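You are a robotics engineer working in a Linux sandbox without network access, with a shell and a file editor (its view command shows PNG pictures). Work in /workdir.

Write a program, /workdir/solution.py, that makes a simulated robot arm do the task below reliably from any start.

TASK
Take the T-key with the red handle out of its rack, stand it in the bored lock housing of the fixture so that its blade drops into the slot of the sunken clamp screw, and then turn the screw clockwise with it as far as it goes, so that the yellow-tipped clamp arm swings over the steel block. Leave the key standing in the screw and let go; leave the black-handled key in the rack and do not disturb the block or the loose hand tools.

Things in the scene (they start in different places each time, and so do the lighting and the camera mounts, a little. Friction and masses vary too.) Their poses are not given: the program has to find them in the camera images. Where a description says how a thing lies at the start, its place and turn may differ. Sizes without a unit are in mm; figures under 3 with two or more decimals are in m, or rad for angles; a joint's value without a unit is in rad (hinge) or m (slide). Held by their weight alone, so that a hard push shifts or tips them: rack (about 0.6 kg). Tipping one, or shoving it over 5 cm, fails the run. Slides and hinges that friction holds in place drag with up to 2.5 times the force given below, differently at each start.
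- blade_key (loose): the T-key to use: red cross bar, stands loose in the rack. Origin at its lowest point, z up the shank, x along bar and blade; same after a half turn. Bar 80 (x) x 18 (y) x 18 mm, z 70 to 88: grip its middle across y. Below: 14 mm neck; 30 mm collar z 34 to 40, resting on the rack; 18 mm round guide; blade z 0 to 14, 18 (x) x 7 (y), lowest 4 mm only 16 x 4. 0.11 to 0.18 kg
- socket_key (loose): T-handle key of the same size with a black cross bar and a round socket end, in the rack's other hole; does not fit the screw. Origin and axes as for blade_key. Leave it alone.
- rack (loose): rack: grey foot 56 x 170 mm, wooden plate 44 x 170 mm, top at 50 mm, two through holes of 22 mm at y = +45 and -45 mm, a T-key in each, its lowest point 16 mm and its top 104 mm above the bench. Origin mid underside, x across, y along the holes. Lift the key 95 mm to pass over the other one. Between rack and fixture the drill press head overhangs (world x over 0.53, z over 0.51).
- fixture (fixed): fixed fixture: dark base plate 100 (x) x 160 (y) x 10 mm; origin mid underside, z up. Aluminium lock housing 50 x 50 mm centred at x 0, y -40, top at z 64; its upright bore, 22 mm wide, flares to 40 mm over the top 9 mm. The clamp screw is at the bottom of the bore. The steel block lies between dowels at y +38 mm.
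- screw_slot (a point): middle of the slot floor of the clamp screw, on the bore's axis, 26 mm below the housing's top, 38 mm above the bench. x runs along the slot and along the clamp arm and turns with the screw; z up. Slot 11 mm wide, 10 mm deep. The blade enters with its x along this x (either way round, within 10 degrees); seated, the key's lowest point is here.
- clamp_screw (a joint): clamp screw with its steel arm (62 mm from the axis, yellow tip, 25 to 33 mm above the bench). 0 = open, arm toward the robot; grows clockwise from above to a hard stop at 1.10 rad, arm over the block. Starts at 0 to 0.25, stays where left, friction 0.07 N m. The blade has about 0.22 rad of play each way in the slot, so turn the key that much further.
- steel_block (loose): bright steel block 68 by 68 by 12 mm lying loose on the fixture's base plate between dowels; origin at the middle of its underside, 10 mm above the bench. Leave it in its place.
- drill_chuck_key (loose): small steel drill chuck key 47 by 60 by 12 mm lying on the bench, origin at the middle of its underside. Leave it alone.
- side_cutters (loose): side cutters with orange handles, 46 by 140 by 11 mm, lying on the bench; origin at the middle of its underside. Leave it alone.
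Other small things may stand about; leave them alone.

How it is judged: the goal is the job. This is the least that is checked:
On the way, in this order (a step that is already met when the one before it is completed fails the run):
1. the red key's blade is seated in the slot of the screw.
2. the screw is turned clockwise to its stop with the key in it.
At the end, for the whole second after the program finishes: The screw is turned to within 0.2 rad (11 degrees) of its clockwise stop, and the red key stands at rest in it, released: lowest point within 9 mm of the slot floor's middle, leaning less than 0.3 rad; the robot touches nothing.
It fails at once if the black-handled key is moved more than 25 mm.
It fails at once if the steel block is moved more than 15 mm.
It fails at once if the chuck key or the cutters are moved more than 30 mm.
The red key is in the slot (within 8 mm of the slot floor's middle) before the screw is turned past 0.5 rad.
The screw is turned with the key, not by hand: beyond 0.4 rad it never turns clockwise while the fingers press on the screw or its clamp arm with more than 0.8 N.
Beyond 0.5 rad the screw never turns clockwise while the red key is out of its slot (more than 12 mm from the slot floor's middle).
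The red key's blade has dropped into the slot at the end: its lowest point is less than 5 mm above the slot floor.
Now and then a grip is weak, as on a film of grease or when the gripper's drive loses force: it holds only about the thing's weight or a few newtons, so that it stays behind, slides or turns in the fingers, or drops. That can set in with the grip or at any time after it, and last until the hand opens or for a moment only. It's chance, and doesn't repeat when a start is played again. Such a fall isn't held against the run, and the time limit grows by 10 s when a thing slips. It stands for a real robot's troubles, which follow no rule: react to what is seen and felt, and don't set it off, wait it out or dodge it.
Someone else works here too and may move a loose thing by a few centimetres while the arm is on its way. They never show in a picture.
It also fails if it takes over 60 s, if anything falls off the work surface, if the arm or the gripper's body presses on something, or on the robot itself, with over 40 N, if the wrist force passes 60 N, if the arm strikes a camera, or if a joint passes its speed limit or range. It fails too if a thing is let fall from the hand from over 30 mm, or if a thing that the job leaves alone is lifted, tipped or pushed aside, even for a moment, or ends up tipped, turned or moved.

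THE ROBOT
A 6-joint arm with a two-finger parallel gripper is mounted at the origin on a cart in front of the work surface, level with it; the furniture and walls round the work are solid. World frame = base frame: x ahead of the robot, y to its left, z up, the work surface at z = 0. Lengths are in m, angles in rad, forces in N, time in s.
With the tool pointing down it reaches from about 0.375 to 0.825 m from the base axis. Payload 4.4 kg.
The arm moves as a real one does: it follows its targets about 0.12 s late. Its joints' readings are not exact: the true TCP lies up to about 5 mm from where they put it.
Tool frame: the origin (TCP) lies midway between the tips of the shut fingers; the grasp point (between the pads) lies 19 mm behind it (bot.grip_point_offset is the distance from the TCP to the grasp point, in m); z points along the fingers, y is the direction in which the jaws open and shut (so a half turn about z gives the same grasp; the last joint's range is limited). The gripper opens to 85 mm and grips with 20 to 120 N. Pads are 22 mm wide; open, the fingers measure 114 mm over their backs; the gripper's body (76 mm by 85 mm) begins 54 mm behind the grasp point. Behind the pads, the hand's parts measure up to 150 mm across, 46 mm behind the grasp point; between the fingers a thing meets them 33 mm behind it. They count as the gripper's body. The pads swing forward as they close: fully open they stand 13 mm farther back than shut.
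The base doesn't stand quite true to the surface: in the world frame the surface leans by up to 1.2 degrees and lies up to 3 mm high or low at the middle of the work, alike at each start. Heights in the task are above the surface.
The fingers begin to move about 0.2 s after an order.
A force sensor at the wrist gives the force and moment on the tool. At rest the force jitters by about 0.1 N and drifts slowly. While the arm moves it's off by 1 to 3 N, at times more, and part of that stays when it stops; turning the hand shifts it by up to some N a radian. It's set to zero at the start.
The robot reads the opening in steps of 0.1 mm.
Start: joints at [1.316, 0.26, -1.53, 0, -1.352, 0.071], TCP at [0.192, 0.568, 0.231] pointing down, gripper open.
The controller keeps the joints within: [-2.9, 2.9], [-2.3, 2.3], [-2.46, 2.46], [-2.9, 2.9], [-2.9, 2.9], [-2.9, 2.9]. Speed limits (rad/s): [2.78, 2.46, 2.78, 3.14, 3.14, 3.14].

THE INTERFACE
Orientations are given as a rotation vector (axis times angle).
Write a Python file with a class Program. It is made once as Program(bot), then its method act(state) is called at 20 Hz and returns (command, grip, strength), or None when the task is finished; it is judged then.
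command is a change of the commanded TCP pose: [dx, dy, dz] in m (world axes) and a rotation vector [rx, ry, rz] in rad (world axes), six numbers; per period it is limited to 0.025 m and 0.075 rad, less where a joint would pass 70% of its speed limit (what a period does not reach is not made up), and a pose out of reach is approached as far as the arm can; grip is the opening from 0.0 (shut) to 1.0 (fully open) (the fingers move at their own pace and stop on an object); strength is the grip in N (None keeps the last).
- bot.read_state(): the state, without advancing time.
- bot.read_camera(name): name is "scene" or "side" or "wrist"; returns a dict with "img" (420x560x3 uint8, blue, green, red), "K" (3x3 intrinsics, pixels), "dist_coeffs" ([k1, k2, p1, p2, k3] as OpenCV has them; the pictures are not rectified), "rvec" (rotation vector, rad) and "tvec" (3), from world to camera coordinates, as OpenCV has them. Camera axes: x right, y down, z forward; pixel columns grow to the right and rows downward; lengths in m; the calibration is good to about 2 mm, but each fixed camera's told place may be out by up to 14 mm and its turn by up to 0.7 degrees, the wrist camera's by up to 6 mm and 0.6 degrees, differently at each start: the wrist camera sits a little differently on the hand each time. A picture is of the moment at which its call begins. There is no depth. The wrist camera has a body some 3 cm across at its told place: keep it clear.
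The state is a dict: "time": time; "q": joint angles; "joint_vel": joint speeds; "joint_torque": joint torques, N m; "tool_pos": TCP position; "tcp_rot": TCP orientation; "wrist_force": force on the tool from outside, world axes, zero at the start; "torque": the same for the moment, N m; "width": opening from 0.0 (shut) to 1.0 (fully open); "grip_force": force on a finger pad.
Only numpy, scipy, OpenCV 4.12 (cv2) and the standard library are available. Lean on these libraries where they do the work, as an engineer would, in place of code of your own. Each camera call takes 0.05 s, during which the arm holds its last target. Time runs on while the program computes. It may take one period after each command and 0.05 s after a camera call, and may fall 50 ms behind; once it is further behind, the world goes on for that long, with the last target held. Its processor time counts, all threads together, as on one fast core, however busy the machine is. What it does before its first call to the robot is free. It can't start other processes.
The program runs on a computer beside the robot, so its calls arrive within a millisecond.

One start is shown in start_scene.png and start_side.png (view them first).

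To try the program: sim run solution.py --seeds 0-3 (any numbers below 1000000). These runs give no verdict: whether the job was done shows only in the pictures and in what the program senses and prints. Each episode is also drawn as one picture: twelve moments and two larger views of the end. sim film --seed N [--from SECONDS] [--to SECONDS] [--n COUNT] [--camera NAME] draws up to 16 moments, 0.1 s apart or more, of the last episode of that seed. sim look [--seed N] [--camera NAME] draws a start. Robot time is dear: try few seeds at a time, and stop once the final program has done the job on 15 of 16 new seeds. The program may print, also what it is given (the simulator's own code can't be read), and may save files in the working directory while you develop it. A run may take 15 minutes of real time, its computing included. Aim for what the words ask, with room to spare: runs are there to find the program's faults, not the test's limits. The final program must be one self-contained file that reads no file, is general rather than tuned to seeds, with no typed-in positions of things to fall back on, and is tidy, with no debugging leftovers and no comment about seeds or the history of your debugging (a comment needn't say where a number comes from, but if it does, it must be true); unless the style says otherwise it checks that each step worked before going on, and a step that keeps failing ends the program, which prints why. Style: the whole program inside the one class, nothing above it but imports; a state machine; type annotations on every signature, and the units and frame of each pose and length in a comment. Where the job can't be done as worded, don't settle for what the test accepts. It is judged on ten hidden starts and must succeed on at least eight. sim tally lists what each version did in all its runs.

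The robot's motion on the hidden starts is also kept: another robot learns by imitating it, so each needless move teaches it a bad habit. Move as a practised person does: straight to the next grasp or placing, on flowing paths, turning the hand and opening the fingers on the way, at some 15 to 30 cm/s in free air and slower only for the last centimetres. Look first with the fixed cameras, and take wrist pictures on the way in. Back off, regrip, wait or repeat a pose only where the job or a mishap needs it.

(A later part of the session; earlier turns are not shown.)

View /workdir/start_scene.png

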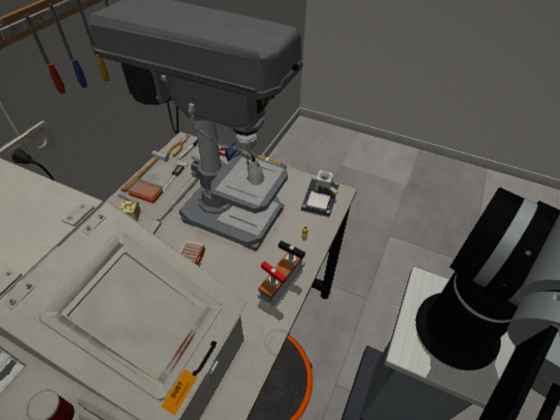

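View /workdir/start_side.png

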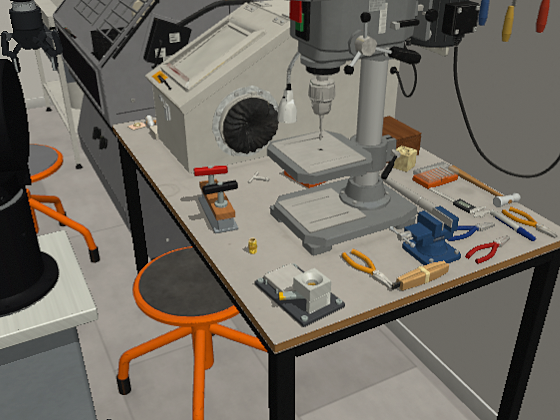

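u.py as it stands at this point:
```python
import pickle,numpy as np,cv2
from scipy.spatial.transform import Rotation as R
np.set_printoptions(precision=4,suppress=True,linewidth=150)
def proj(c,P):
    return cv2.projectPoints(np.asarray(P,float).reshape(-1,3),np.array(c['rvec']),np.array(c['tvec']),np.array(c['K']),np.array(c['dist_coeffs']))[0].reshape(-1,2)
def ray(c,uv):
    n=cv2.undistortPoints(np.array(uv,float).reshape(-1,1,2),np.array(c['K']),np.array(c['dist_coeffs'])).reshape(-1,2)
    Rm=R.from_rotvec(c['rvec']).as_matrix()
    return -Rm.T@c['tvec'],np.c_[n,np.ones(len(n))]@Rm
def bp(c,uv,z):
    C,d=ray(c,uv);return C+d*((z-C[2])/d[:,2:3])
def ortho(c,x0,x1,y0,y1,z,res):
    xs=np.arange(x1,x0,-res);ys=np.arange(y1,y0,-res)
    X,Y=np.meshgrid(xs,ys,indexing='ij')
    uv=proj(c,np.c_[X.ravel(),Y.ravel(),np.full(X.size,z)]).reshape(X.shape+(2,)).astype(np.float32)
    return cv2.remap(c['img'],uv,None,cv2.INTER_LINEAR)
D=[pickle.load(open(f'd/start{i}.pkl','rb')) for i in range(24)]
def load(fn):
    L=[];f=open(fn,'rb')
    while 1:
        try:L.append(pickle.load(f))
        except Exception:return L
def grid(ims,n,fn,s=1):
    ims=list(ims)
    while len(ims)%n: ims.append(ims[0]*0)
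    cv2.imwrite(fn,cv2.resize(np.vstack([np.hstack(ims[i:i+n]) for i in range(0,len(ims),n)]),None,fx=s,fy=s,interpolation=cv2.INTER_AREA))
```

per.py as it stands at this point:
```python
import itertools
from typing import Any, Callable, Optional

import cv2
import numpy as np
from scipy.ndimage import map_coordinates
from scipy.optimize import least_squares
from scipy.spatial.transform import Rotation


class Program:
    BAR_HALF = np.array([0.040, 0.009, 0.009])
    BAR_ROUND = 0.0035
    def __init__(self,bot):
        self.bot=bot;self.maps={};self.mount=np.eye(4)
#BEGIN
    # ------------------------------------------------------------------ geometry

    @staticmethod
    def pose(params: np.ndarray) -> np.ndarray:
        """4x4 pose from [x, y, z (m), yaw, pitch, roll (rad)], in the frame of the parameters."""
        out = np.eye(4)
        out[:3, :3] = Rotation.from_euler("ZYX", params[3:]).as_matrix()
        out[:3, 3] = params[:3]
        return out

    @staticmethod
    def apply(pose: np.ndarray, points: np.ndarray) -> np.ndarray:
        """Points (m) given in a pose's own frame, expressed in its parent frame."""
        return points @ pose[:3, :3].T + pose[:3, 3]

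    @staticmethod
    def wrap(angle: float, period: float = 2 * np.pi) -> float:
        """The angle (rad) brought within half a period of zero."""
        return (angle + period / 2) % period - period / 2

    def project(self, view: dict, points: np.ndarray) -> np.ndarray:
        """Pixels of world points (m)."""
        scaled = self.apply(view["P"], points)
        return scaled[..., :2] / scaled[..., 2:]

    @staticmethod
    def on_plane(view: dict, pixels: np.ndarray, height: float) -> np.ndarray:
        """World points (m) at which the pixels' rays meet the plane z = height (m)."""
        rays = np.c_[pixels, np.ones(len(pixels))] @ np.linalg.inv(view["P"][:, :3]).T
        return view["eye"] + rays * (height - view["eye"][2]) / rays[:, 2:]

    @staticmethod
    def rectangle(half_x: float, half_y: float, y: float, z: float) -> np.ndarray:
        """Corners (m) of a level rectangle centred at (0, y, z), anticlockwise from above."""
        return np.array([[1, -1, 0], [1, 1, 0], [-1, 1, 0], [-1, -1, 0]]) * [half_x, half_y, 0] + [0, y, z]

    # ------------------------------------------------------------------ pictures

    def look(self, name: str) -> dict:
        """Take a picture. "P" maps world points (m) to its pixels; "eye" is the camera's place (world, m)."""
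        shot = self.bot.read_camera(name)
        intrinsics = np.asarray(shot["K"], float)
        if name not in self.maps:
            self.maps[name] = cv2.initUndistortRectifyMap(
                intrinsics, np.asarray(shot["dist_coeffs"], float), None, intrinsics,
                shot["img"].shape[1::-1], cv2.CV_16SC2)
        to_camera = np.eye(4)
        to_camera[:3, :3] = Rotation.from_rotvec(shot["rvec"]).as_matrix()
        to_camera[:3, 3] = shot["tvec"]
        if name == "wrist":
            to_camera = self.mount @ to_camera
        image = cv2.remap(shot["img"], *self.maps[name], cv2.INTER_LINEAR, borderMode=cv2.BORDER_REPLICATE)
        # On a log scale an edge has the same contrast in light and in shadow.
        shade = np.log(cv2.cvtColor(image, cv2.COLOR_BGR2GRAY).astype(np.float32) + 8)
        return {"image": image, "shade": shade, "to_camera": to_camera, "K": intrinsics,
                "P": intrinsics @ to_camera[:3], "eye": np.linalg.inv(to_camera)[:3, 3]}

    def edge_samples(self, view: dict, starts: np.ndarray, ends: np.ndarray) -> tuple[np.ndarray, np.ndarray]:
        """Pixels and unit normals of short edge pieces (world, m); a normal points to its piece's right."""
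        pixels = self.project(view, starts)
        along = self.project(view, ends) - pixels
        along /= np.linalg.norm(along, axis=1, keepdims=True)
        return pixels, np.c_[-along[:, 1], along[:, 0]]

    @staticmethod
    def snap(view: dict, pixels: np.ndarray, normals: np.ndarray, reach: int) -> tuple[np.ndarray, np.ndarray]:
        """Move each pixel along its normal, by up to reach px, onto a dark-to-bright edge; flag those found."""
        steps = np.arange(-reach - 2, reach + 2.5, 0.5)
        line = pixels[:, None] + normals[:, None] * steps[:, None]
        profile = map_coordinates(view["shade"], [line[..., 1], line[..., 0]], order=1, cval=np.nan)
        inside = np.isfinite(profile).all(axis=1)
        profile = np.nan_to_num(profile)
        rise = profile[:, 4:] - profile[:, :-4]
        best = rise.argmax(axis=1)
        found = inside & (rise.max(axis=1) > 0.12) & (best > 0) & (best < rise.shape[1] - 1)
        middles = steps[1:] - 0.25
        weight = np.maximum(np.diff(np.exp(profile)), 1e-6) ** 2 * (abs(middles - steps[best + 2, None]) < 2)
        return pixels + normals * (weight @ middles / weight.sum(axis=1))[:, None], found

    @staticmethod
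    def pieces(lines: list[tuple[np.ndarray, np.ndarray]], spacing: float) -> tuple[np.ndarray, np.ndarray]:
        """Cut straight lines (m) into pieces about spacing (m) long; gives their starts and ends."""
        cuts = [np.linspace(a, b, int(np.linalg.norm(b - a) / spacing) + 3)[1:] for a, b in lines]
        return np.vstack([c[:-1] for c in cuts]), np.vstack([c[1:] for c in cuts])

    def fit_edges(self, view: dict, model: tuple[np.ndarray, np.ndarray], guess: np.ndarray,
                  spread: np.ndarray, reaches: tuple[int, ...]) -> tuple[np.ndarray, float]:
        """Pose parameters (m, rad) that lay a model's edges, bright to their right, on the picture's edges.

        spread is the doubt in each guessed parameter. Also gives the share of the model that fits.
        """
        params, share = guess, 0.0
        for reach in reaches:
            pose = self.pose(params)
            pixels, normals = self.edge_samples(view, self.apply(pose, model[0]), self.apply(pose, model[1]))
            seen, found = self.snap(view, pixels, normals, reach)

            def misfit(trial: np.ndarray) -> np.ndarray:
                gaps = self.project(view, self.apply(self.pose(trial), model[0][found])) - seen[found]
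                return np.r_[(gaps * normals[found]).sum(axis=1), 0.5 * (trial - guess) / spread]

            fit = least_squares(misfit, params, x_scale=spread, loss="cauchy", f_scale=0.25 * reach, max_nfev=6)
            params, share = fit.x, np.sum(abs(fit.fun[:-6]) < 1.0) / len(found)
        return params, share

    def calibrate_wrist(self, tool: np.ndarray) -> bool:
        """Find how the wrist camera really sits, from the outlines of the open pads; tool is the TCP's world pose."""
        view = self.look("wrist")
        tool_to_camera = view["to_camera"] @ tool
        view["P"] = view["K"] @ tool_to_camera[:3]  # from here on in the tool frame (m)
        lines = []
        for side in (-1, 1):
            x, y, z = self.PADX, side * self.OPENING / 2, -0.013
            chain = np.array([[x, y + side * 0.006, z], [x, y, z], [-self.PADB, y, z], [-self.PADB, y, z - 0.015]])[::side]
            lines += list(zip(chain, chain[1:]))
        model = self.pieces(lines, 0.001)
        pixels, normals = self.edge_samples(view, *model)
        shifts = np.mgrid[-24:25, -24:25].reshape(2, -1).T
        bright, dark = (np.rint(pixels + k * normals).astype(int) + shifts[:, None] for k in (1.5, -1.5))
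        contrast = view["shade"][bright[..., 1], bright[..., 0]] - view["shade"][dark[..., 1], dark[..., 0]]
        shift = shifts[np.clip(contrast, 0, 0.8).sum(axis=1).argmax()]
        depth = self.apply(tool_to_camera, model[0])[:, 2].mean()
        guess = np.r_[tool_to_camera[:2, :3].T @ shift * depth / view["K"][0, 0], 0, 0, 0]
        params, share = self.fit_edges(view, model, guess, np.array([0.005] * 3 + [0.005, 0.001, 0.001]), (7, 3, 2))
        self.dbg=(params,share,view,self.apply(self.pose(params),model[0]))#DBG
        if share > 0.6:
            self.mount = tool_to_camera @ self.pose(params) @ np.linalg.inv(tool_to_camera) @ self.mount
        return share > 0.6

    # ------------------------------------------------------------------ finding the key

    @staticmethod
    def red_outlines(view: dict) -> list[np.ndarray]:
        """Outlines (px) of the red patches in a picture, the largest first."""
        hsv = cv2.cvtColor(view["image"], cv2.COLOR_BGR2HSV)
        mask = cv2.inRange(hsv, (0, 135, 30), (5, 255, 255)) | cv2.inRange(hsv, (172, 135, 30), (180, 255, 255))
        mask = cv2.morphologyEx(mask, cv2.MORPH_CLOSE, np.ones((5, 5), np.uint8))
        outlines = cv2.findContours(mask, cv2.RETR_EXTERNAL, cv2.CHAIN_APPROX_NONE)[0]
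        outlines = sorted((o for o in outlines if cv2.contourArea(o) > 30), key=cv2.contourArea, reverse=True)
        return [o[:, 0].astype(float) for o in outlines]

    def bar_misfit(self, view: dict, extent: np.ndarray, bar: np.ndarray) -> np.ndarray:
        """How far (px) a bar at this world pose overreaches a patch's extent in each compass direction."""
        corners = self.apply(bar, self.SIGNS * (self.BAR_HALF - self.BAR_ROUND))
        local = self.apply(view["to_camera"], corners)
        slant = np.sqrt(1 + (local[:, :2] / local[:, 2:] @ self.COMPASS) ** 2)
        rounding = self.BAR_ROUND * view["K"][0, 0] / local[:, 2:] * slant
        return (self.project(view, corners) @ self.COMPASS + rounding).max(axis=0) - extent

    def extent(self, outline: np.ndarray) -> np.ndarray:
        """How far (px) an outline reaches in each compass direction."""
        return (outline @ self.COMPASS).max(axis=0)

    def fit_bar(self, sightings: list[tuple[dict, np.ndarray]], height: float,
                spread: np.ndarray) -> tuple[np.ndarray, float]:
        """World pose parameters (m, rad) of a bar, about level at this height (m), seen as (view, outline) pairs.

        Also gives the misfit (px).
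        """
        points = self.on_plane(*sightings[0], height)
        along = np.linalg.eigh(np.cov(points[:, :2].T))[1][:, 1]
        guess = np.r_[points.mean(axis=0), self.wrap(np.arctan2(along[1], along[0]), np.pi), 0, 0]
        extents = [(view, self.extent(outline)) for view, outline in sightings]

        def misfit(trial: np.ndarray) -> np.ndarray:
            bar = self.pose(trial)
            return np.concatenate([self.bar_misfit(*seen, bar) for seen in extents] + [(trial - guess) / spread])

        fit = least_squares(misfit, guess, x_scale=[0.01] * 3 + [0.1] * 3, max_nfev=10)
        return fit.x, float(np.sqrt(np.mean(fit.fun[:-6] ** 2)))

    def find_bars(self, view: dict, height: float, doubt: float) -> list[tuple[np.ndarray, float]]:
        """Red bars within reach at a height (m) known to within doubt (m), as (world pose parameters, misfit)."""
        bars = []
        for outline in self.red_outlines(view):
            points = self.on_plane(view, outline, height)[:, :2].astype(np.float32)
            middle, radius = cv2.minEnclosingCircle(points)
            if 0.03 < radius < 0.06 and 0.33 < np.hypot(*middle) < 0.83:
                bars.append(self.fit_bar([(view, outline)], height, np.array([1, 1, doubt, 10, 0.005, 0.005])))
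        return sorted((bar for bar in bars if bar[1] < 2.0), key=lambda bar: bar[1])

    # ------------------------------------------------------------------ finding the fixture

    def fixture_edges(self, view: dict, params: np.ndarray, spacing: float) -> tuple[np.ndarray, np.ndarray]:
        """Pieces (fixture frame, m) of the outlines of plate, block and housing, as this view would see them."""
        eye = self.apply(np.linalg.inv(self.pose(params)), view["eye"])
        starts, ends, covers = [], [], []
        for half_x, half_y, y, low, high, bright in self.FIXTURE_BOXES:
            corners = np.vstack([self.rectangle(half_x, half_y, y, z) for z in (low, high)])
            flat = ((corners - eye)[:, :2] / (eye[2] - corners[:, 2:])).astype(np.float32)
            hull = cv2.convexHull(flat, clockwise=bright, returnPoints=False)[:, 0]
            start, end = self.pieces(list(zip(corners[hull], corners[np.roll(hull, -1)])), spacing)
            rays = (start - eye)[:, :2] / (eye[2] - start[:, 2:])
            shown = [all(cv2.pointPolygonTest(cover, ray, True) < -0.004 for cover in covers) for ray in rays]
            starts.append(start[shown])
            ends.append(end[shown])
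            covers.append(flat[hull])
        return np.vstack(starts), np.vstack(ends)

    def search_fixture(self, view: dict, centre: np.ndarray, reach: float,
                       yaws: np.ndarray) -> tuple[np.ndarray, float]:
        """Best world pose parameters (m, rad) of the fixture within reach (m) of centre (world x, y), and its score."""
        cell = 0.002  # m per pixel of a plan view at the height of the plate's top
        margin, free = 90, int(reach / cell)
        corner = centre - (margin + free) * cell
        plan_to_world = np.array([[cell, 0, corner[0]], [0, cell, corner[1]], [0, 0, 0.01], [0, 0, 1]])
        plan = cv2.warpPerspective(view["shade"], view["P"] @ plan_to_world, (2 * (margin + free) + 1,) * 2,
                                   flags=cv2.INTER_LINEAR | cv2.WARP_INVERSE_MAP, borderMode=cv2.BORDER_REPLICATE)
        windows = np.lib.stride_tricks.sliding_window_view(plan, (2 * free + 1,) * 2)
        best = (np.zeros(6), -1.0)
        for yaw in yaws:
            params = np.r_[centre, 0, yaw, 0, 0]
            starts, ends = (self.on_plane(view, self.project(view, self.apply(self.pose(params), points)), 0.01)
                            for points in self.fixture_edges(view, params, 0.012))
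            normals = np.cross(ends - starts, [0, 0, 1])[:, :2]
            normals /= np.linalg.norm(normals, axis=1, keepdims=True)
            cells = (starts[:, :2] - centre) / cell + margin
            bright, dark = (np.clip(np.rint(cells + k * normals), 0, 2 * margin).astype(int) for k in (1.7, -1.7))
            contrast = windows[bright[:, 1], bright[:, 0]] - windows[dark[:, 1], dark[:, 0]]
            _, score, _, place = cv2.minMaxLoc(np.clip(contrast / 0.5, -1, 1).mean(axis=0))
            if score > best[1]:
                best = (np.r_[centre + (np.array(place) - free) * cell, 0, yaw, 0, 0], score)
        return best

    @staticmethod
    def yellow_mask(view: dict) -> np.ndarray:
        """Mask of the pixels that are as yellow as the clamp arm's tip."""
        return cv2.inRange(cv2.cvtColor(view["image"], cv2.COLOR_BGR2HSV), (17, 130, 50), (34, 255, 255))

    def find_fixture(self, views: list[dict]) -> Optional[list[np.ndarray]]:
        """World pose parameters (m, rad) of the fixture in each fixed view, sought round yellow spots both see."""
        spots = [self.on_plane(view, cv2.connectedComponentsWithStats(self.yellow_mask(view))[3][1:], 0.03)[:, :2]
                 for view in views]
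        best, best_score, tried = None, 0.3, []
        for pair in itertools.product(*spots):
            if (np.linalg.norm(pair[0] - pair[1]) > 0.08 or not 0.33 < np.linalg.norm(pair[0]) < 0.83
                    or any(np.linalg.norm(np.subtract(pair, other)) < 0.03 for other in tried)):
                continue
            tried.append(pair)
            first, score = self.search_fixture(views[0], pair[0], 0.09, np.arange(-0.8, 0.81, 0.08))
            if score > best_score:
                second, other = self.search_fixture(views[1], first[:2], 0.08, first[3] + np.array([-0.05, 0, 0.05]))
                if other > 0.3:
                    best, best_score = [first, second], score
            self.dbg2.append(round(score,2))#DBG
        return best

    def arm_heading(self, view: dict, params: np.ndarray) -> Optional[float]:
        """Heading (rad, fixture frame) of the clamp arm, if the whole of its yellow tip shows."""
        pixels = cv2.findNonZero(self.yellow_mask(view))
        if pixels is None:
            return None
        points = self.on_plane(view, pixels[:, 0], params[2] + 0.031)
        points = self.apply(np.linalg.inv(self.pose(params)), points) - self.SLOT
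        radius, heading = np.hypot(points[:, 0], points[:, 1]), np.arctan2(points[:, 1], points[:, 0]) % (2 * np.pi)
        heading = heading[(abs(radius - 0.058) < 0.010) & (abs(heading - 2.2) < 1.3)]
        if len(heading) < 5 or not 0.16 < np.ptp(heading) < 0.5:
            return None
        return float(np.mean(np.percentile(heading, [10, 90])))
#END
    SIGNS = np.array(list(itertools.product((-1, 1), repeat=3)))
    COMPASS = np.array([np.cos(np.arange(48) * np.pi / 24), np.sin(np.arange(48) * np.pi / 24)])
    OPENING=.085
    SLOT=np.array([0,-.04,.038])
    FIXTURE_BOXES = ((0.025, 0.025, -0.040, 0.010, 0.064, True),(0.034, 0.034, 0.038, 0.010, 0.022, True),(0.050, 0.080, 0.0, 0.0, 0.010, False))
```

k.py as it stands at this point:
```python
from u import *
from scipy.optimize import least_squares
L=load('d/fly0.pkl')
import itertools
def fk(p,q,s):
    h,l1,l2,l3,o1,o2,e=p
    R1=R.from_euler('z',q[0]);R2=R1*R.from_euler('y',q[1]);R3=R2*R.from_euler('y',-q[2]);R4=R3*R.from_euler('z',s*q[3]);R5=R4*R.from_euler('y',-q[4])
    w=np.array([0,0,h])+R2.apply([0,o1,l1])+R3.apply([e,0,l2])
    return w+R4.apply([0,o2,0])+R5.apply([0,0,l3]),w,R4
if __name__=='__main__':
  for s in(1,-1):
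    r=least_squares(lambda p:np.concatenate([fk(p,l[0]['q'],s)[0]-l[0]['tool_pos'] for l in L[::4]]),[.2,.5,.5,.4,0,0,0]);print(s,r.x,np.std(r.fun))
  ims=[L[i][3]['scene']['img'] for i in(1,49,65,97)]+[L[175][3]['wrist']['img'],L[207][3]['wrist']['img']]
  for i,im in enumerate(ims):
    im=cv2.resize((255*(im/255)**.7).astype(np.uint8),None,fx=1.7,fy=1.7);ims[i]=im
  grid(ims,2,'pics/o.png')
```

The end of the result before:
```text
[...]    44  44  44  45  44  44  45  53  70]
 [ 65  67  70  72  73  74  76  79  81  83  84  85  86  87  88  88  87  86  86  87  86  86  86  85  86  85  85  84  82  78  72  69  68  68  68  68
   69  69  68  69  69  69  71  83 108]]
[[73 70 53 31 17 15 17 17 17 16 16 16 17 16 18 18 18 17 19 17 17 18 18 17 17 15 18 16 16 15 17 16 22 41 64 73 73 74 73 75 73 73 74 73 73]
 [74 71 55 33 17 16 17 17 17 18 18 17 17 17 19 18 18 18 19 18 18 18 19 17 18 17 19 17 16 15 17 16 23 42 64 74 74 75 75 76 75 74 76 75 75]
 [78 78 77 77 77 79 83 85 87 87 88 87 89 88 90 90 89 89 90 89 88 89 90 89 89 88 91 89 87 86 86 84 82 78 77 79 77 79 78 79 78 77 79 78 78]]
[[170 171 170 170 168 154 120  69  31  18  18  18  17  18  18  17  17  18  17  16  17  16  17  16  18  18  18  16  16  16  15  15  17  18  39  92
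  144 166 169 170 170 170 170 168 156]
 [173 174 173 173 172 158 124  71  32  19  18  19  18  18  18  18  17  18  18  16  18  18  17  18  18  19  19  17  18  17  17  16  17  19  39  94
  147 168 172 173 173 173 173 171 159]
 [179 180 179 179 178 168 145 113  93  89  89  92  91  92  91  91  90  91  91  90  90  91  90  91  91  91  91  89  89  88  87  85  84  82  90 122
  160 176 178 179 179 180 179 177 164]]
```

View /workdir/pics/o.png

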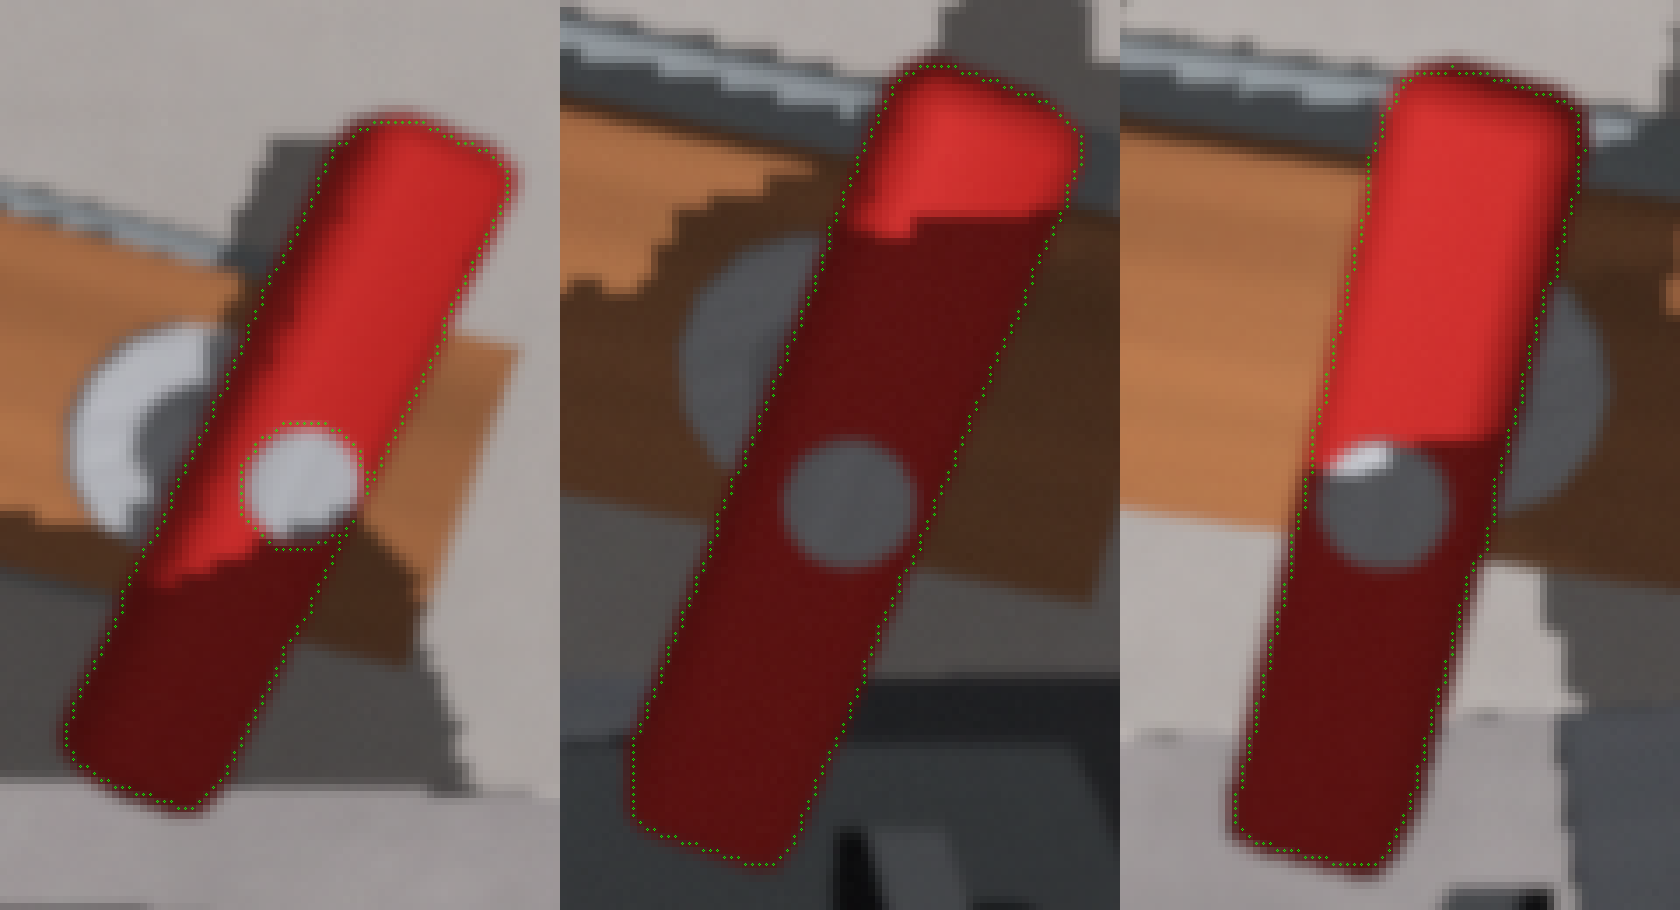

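```bash
cd /workdir; cat > mk.py <<'E'
s=open('per.py').read()
per=s[s.index('#BEGIN\n')+7:s.index('#END')]
per='\n'.join(l for l in per.split('\n') if '#DBG' not in l)
per=per.replace('''            x, y, z = self.PADX, side * self.OPENING / 2, -0.013
            chain = np.array([[x, y + side * 0.006, z], [x, y, z], [-self.PADB, y, z], [-self.PADB, y, z - 0.015]])[::side]
''','''            near, far, y, z = 0.0085, -0.011, side * self.OPENING / 2, -0.0155
            chain = np.array([[near, y + side * 0.006, z], [near, y, z], [far, y, z], [far, y, z - 0.015]])[::side]
''')
per=per.replace('''        mask = cv2.morphologyEx(mask, cv2.MORPH_CLOSE, np.ones((5, 5), np.uint8))
''','''        kernel = np.ones((5, 5), np.uint8)
        redness = cv2.transform(view["image"], np.array([[1.0, -2.0, 1.0]]))
        mask |= cv2.dilate(mask, kernel) & cv2.compare(redness, cv2.dilate(redness, kernel) // 2, cv2.CMP_GT)
        mask = cv2.morphologyEx(mask, cv2.MORPH_CLOSE, kernel)
''').replace("return (outline @ self.COMPASS).max(axis=0)","return (outline @ self.COMPASS).max(axis=0) + 0.2")
a=per.index('    def find_fixture');b=per.index('    def arm_heading')
per=per[:a]+'''    def find_fixture(self, view: dict, near: Optional[np.ndarray]) -> Optional[np.ndarray]:
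        """World pose parameters (m, rad) of the fixture in a fixed view, sought near (world, m) or at yellow spots."""
        spots = self.on_plane(view, cv2.connectedComponentsWithStats(self.yellow_mask(view))[3][1:], 0.03)[:, :2]
        spots = sorted((spot for spot in spots if 0.33 < np.linalg.norm(spot) < 0.83), key=np.linalg.norm)
        tried = []
        for spot in spots if near is None else [near[:2]] + spots:
            if any(np.linalg.norm(spot - other) < 0.03 for other in tried):
                continue
            tried.append(spot)
            guess, score = self.search_fixture(view, spot, 0.09, np.arange(-0.8, 0.81, 0.08))
            if score > 0.35:
                params, share = self.fit_edges(view, self.fixture_edges(view, guess, 0.005), guess,
                                               np.array([0.01, 0.01, 0.001, 0.1, 0.001, 0.001]), (3, 2))
                if share > 0.5:
                    return params
        return None

'''+per[b:]
head='''import itertools
from typing import Any, Optional

import cv2
import numpy as np
from scipy.ndimage import map_coordinates
from scipy.optimize import least_squares
from scipy.spatial.transform import Rotation


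class Program:
    OPENING = 0.085
    BAR_HALF = np.array([0.040, 0.009, 0.009])
    BAR_ROUND = 0.0035
    BAR_TO_TIP = 0.079
    RACKED = 0.095
    SLOT = np.array([0, -0.040, 0.038])
    STOP_HEADING = np.pi / 2
    PLAY = 0.22
    SIGNS = np.array(list(itertools.product((-1, 1), repeat=3)))
    COMPASS = np.array([np.cos(np.arange(48) * np.pi / 24), np.sin(np.arange(48) * np.pi / 24)])
    FIXTURE_BOXES = ((0.025, 0.025, -0.040, 0.010, 0.064, True),(0.034, 0.034, 0.038, 0.010, 0.022, True),(0.050, 0.080, 0.0, 0.0, 0.010, False))

    def __init__(self, bot):
        self.bot=bot;self.maps={};self.mount=np.eye(4)
        self.state='survey';self.since=0;self.now=0;self.leg=0;self.looked=-1
        self.target=None;self.vel=np.zeros(3);self.spin=np.zeros(3);self.grip=1.;self.strength=60.;self.sent=None
        self.held=self.pose(np.array([0,0,-.021,0,0,np.pi]))
        self.fixes=[];self.headings=[]

    def enter(self,s):
        self.state=s;self.since=self.now;self.leg=0

    def act(self, state):
        self.now=state['time'];self.st=state
        self.tool=np.eye(4);self.tool[:3,:3]=Rotation.from_rotvec(state['tcp_rot']).as_matrix();self.tool[:3,3]=state['tool_pos']
        if self.target is None: self.target=self.tool.copy()
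        self.dt=.05
        getattr(self,self.state)()
        if self.state=='done': return None
        step=self.limit(self.vel*self.dt,.025);turn=self.limit(self.spin*self.dt,.075)
        self.target[:3,3]+=step;self.target[:3,:3]=Rotation.from_rotvec(turn).as_matrix()@self.target[:3,:3]
        return np.r_[step,turn],self.grip,self.strength

    @staticmethod
    def limit(v,m): return v*min(1,m/(np.linalg.norm(v)+1e-12))

    def glance(self,period=.19):
        if self.now-self.looked<period: return None
        self.looked=self.now;self.dt+=.05
        return self.look('wrist')

    def follow(self,route):
        # route: (pose, speed, radius)
        here=self.target[:3,3]
        while self.leg<len(route)-1 and np.linalg.norm(route[self.leg][0][:3,3]-here)<route[self.leg][2]: self.leg+=1
        goal,speed,_=route[self.leg]
        gap=goal[:3,3]-here;dist=np.linalg.norm(gap);ahead=dist
        for (a,_,r),(b,v,_) in zip(route[self.leg:],route[self.leg+1:]):
            speed=min(speed,np.sqrt(v*v+2*.4*max(0,ahead-r)));ahead+=np.linalg.norm(b[:3,3]-a[:3,3])
        speed=min(speed,np.sqrt(2*.3*ahead),ahead/max(self.dt,.1))
        err=Rotation.from_matrix(goal[:3,:3]@self.target[:3,:3].T).as_rotvec()
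        T=max(dist/max(speed,1e-6),np.linalg.norm(err)/1.0,.1)
        self.vel=self.vel+self.limit(gap/T-self.vel,.9*self.dt)
        self.spin=self.spin+self.limit(err/T-self.spin,4*self.dt)
        return ahead

    def hand_for(self,tip,yaw,lean=np.zeros(3)):
        bar=np.eye(4);bar[:3,:3]=(Rotation.from_rotvec(lean)*Rotation.from_euler('z',yaw)).as_matrix();bar[:3,3]=tip+bar[:3,2]*self.BAR_TO_TIP
        return bar@np.linalg.inv(self.held)

    def survey(self):
        self.calibrate_wrist(self.tool)
        vs=[self.look(n) for n in('scene','side')]
        self.bar=np.mean([self.find_bars(v,self.RACKED,.001)[0][0] for v in vs],0)
        self.scene_fix=self.find_fixture(vs[0],None);g=self.find_fixture(vs[1],self.scene_fix)
        self.fixture=np.mean([f for f in(self.scene_fix,g) if f is not None],0)
        self.heading=self.arm_heading(vs[0],self.scene_fix)
        self.enter('reach')

    def reach(self):
        if np.linalg.norm(self.tool[:2,3]-self.bar[:2])<.22 and self.tool[2,3]>self.bar[2]-.005 and (v:=self.glance()):
            bars=self.find_bars(v,self.RACKED,.01)
            self.note('bars',bars)
            if bars and bars[0][1]<1.2: self.bar=bars[0][0]
        grasp=self.pose(np.r_[self.bar[:4],0,0])@np.linalg.inv(self.held)
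        over=grasp.copy();over[2,3]+=.03
        high=grasp.copy();high[2,3]+=.065;high[:3,3]-=grasp[:3,0]*max(.01,grasp[0,3]-.47)
        if self.now-self.since>.8: self.grip=.65
        if self.follow([(high,.26,.025),(over,.15,.01),(grasp,.08,0)])<.004: self.enter('close')

    def close(self):
        self.follow([(self.pose(np.r_[self.bar[:4],0,0])@np.linalg.inv(self.held),.08,0)])
        self.grip=0
        if self.st['grip_force']>20 or self.now-self.since>1.5:
            self.glance();self.enter('carry')

    def carry(self):
        slot=self.apply(self.pose(self.fixture),self.SLOT)
        if v:=self.glance():
            if np.linalg.norm(self.tool[:2,3]-slot[:2])<.2:
                y=self.fixture
                if not self.fixes: y,sc=self.search_fixture(v,y[:2],.04,y[3]+np.array([-.05,0,.05]))
                y,sh=self.fit_edges(v,self.fixture_edges(v,y,.004),y,np.array([.01,.01,.005,.1,.003,.003]),(5,2))
                h=self.arm_heading(v,y)
                self.note('fix',self.apply(self.pose(y),self.SLOT),y[3:],sh,h)
                if sh>.5:
                    self.fixes.append(y);self.fixture=y
                    if h is not None: self.headings.append(h);self.heading=np.median(self.headings)
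        slot=self.apply(self.pose(self.fixture),self.SLOT)
        yaw=self.fixture[3]+self.heading-np.pi;y0=self.bar[3]
        tip=self.bar[:3]-[0,0,self.BAR_TO_TIP]
        radial=np.array([np.cos(-.48),np.sin(-.48),0]);lean=radial*np.clip((np.cross(radial,slot)[2]+.043)/.42,0,.14)
        route=[(self.hand_for(tip+[0,0,.05],y0),.12,.01),
               (self.hand_for(np.r_[min(tip[0],.47),tip[1]-.01,.12],y0),.2,.02),
               (self.hand_for(np.r_[min(tip[0],.455),tip[1]-.12,.12],y0*.7+yaw*.3),.25,.02),
               (self.hand_for(np.r_[.425,-.265,.09],yaw),.25,.025),
               (self.hand_for(slot+[0,0,.04],yaw,lean),.15,.006),
               (self.hand_for(slot+[0,0,.018],yaw,lean*.5),.05,0)]
        if self.follow(route)<.004:
            self.f0=self.st['wrist_force'];self.m0=self.st['torque'];self.off=np.zeros(3);self.enter('seat')

    def seat(self):
        slot=self.apply(self.pose(self.fixture),self.SLOT);self.yaw=yaw=self.fixture[3]+self.heading-np.pi
        f=self.st['wrist_force']-self.f0
        self.follow([(self.hand_for(slot+[0,0,.008],yaw),.02,.002),(self.hand_for(slot-[0,0,.008],yaw),.01,0)])
        if f[2]>3:
            self.note('seat',self.apply(self.tool@self.held,np.array([0,0,-.079]))-slot)
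            self.vel=np.r_[0,0,(self.tool[2,3]-self.target[2,3])/.05];self.spin*=0;self.enter('turn')

    def turn(self):
        f=self.st['wrist_force']-self.f0;m=self.st['torque']-self.m0
        self.glance(.5);self.dt=.05
        self.vel=(f-[0,0,2])*.0002
        yaw=np.arctan2(self.target[1,0],self.target[0,0])
        left=yaw-(self.fixture[3]+self.STOP_HEADING-np.pi-self.PLAY)
        self.spin=np.array([0,0,-np.clip(left*3,.2,.8)])
        if m[2]>.5 or left<-.4:
            self.note('stop',left);self.spin*=0;self.vel*=0;self.enter('release')

    def release(self):
        if self.now-self.since>.4: self.grip=.6
        if self.now-self.since>1.2:
            self.up=self.target.copy();self.up[2,3]+=.03;self.enter('leave')

    def leave(self):
        if self.follow([(self.up,.1,0)])<.001:
            self.look('wrist');self.note('head',self.arm_heading(self.look('scene'),self.scene_fix));self.look('side');self.enter('done')

'''
open('solution.py','w').write(head+per)
E
python3 mk.py
cat > harness.txt <<'E'


import pickle as _pk, time as _tm
np.set_printoptions(precision=4,suppress=True,linewidth=170,legacy='1.25')
_Base=Program
class _Bot:
    def __init__(s,b): s.b=b;s.shots={};s.grip_point_offset=b.grip_point_offset;s.id=None
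    def read_state(s): return s.b.read_state()
    def read_camera(s,n):
        c=s.b.read_camera(n);s.shots[n]=c
        if n=='scene' and s.id is None: s.id=int(abs(c['tvec'][0])*1e7)%100000
        return c
class Program(_Base):
    def __init__(s,bot): _Base.__init__(s,_Bot(bot));s._f=None
    def note(s,*a): print('  %.2f'%s.now,*a)
    def act(s,st):
        before=s.state;s.bot.shots={};t=_tm.process_time()
        out=_Base.act(s,st);t=_tm.process_time()-t
        out=s.tamper(out)
        if s._f is None: fn='/workdir/d/r%d.pkl'%s.bot.id;s._f=open(fn,'wb');print('LOG',fn)
        nm=lambda x:getattr(x,'__name__',x)
        if nm(before)!=nm(s.state): print('%.2f'%st['time'],nm(s.state),st['tool_pos'],'w%.1f'%(st['width']*85),s.extra())
        _pk.dump((st,s.target.copy(),nm(before),s.bot.shots,out,s.mount,s.held.copy(),getattr(s,'fixture',None),t),s._f);s._f.flush()
        return out
    def tamper(s,out): return out
    def extra(s): return ''
E
cat > go.sh <<'E'
#!/bin/bash
cat solution.py harness.txt $2 > dev.py
sim run dev.py --seeds $1 | tee last.txt | grep -v -e LOG -e 'printed:'
awk '/^seed [0-9]+:/{s=$2;sub(":","",s)} /LOG/{print $2, "d/run" s ".pkl"}' last.txt | xargs -r -n2 mv
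E
chmod +x go.sh; ./go.sh 0-1
cat > tr.py <<'E'
import sys
from u import *
L=load(f'd/run{sys.argv[1]}.pkl');a,b=map(float,sys.argv[2:4]);k=int(sys.argv[4]) if len(sys.argv)>4 else 1
for l in [l for l in L if a<=l[0]['time']<=b][::k]:
    s=l[0];T=R.from_rotvec(s['tcp_rot']).as_matrix()
    print('%.2f %-7s'%(s['time'],l[2]),(s['tool_pos']*1e3).round(1),((l[1][:3,3]-s['tool_pos'])*1e3).round(1),'yaw %.3f %.3f'%(np.arctan2(T[1,0],T[0,0]),np.arctan2(l[1][1,0],l[1][0,0])),s['wrist_force'].round(1),s['torque'].round(2),'w%.1f g%.0f'%(s['width']*85,s['grip_force']),''.join(n[:2] for n in l[3]))
E
```

```text
seed 0: stopped at 6.57 s: the arm or the gripper's body pressed on something with over 40 N (arm wrist1 on drill_press_c27) (6.57 s, 0.17 s of it while the program computed)
  peaks (forces smoothed over 0.04 s; joint_speed as a share of its limit): {'wrist_N': 16.29, 'joint_speed': 0.25}
    0.00 reach [0.1919 0.5681 0.2307] w84.9 
      2.02 bars []
      2.23 bars [(array([ 0.457 ,  0.0539,  0.0863, -0.346 ,  0.0004, -0.0009]), 0.48059625698194786)]
      2.42 bars [(array([ 0.4563,  0.0562,  0.0867, -0.3511,  0.0004, -0.0014]), 0.5056071064564345)]
      2.62 bars [(array([ 0.4558,  0.0584,  0.0891, -0.3525,  0.0016, -0.0021]), 0.49590596191050007)]
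      2.83 bars [(array([ 0.4555,  0.0594,  0.089 , -0.3504, -0.0001, -0.0009]), 0.363300669689807)]
      3.02 bars [(array([ 0.4554,  0.06  ,  0.0897, -0.351 ,  0.    , -0.0005]), 0.46765249193214764)]
      3.23 bars [(array([ 0.4555,  0.0598,  0.0907, -0.3508, -0.0001, -0.0006]), 0.4320232699190715)]
      3.42 bars [(array([ 0.4557,  0.0596,  0.0911, -0.3514, -0.0001, -0.0013]), 0.4999232956765439)]
    3.42 close [0.4591 0.0623 0.086 ] w55.2 
    4.03 carry [0.4549 0.0599 0.0694] w17.2 
      5.83 fix [ 0.4758 -0.3184  0.0394] [-0.2185  0.0001 -0.0001] 0.6909090909090909 2.4931021690031554
      6.03 fix [ 0.4764 -0.318   0.0408] [-0.2181  0.0078 -0.0007] 0.7881040892193308 2.498390946497417
      6.22 fix [ 0.4769 -0.3172  0.0415] [-0.2183  0.009  -0.0106] 0.8977272727272727 2.504748108836373
      6.42 fix [ 0.4769 -0.3169  0.0421] [-0.2184  0.005  -0.0113] 0.9318181818181818 2.504514184959184
seed 1: stopped at 6.47 s: the arm or the gripper's body pressed on something with over 40 N (arm wrist1 on drill_press_c27) (6.47 s, 0.11 s of it while the program computed)
  peaks (forces smoothed over 0.04 s; joint_speed as a share of its limit): {'wrist_N': 9.95, 'joint_speed': 0.23}
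    0.00 reach [0.1919 0.5681 0.2307] w84.9 
      1.91 bars []
      2.11 bars [(array([ 0.4702,  0.0837,  0.0878,  0.0668,  0.0004, -0.0003]), 0.4199865545381916)]
      2.31 bars [(array([ 0.4692,  0.0853,  0.0876,  0.0664,  0.0007, -0.0008]), 0.4426862238851805)]
      2.51 bars [(array([ 0.4682,  0.0866,  0.0879,  0.0589,  0.001 , -0.0014]), 0.6896163134198842)]
      2.71 bars [(array([ 0.4679,  0.0883,  0.0892,  0.0562,  0.0001, -0.0005]), 0.36561964655595325)]
      2.91 bars [(array([ 0.468 ,  0.0884,  0.0901,  0.0635, -0.0003, -0.0009]), 0.49858122238666264)]
      3.11 bars [(array([ 0.4683,  0.0882,  0.091 ,  0.0597,  0.0001, -0.0013]), 0.5075376131141345)]
    3.31 close [0.4718 0.0905 0.0854] w55.2 
    3.86 carry [0.4679 0.0885 0.0695] w17.2 
      5.66 fix [ 0.5214 -0.282   0.0395] [ 0.24    0.0138 -0.0012] 0.5693950177935944 2.418375332582974
      5.86 fix [ 0.5214 -0.2811  0.0398] [ 0.2399  0.0142 -0.0009] 0.6468401486988847 2.4171780860246224
      6.06 fix [ 0.5218 -0.2801  0.0402] [ 0.2421  0.0208 -0.0086] 0.9143835616438356 2.4252426084263217
      6.26 fix [ 0.5217 -0.2797  0.041 ] [ 0.2391  0.0242 -0.0116] 0.791095890410959 2.431204861910348
seed 0 drawn, picture: /workdir/pics/film_29_0.png
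seed 1 drawn, picture: /workdir/pics/film_29_1.png
2 run
```

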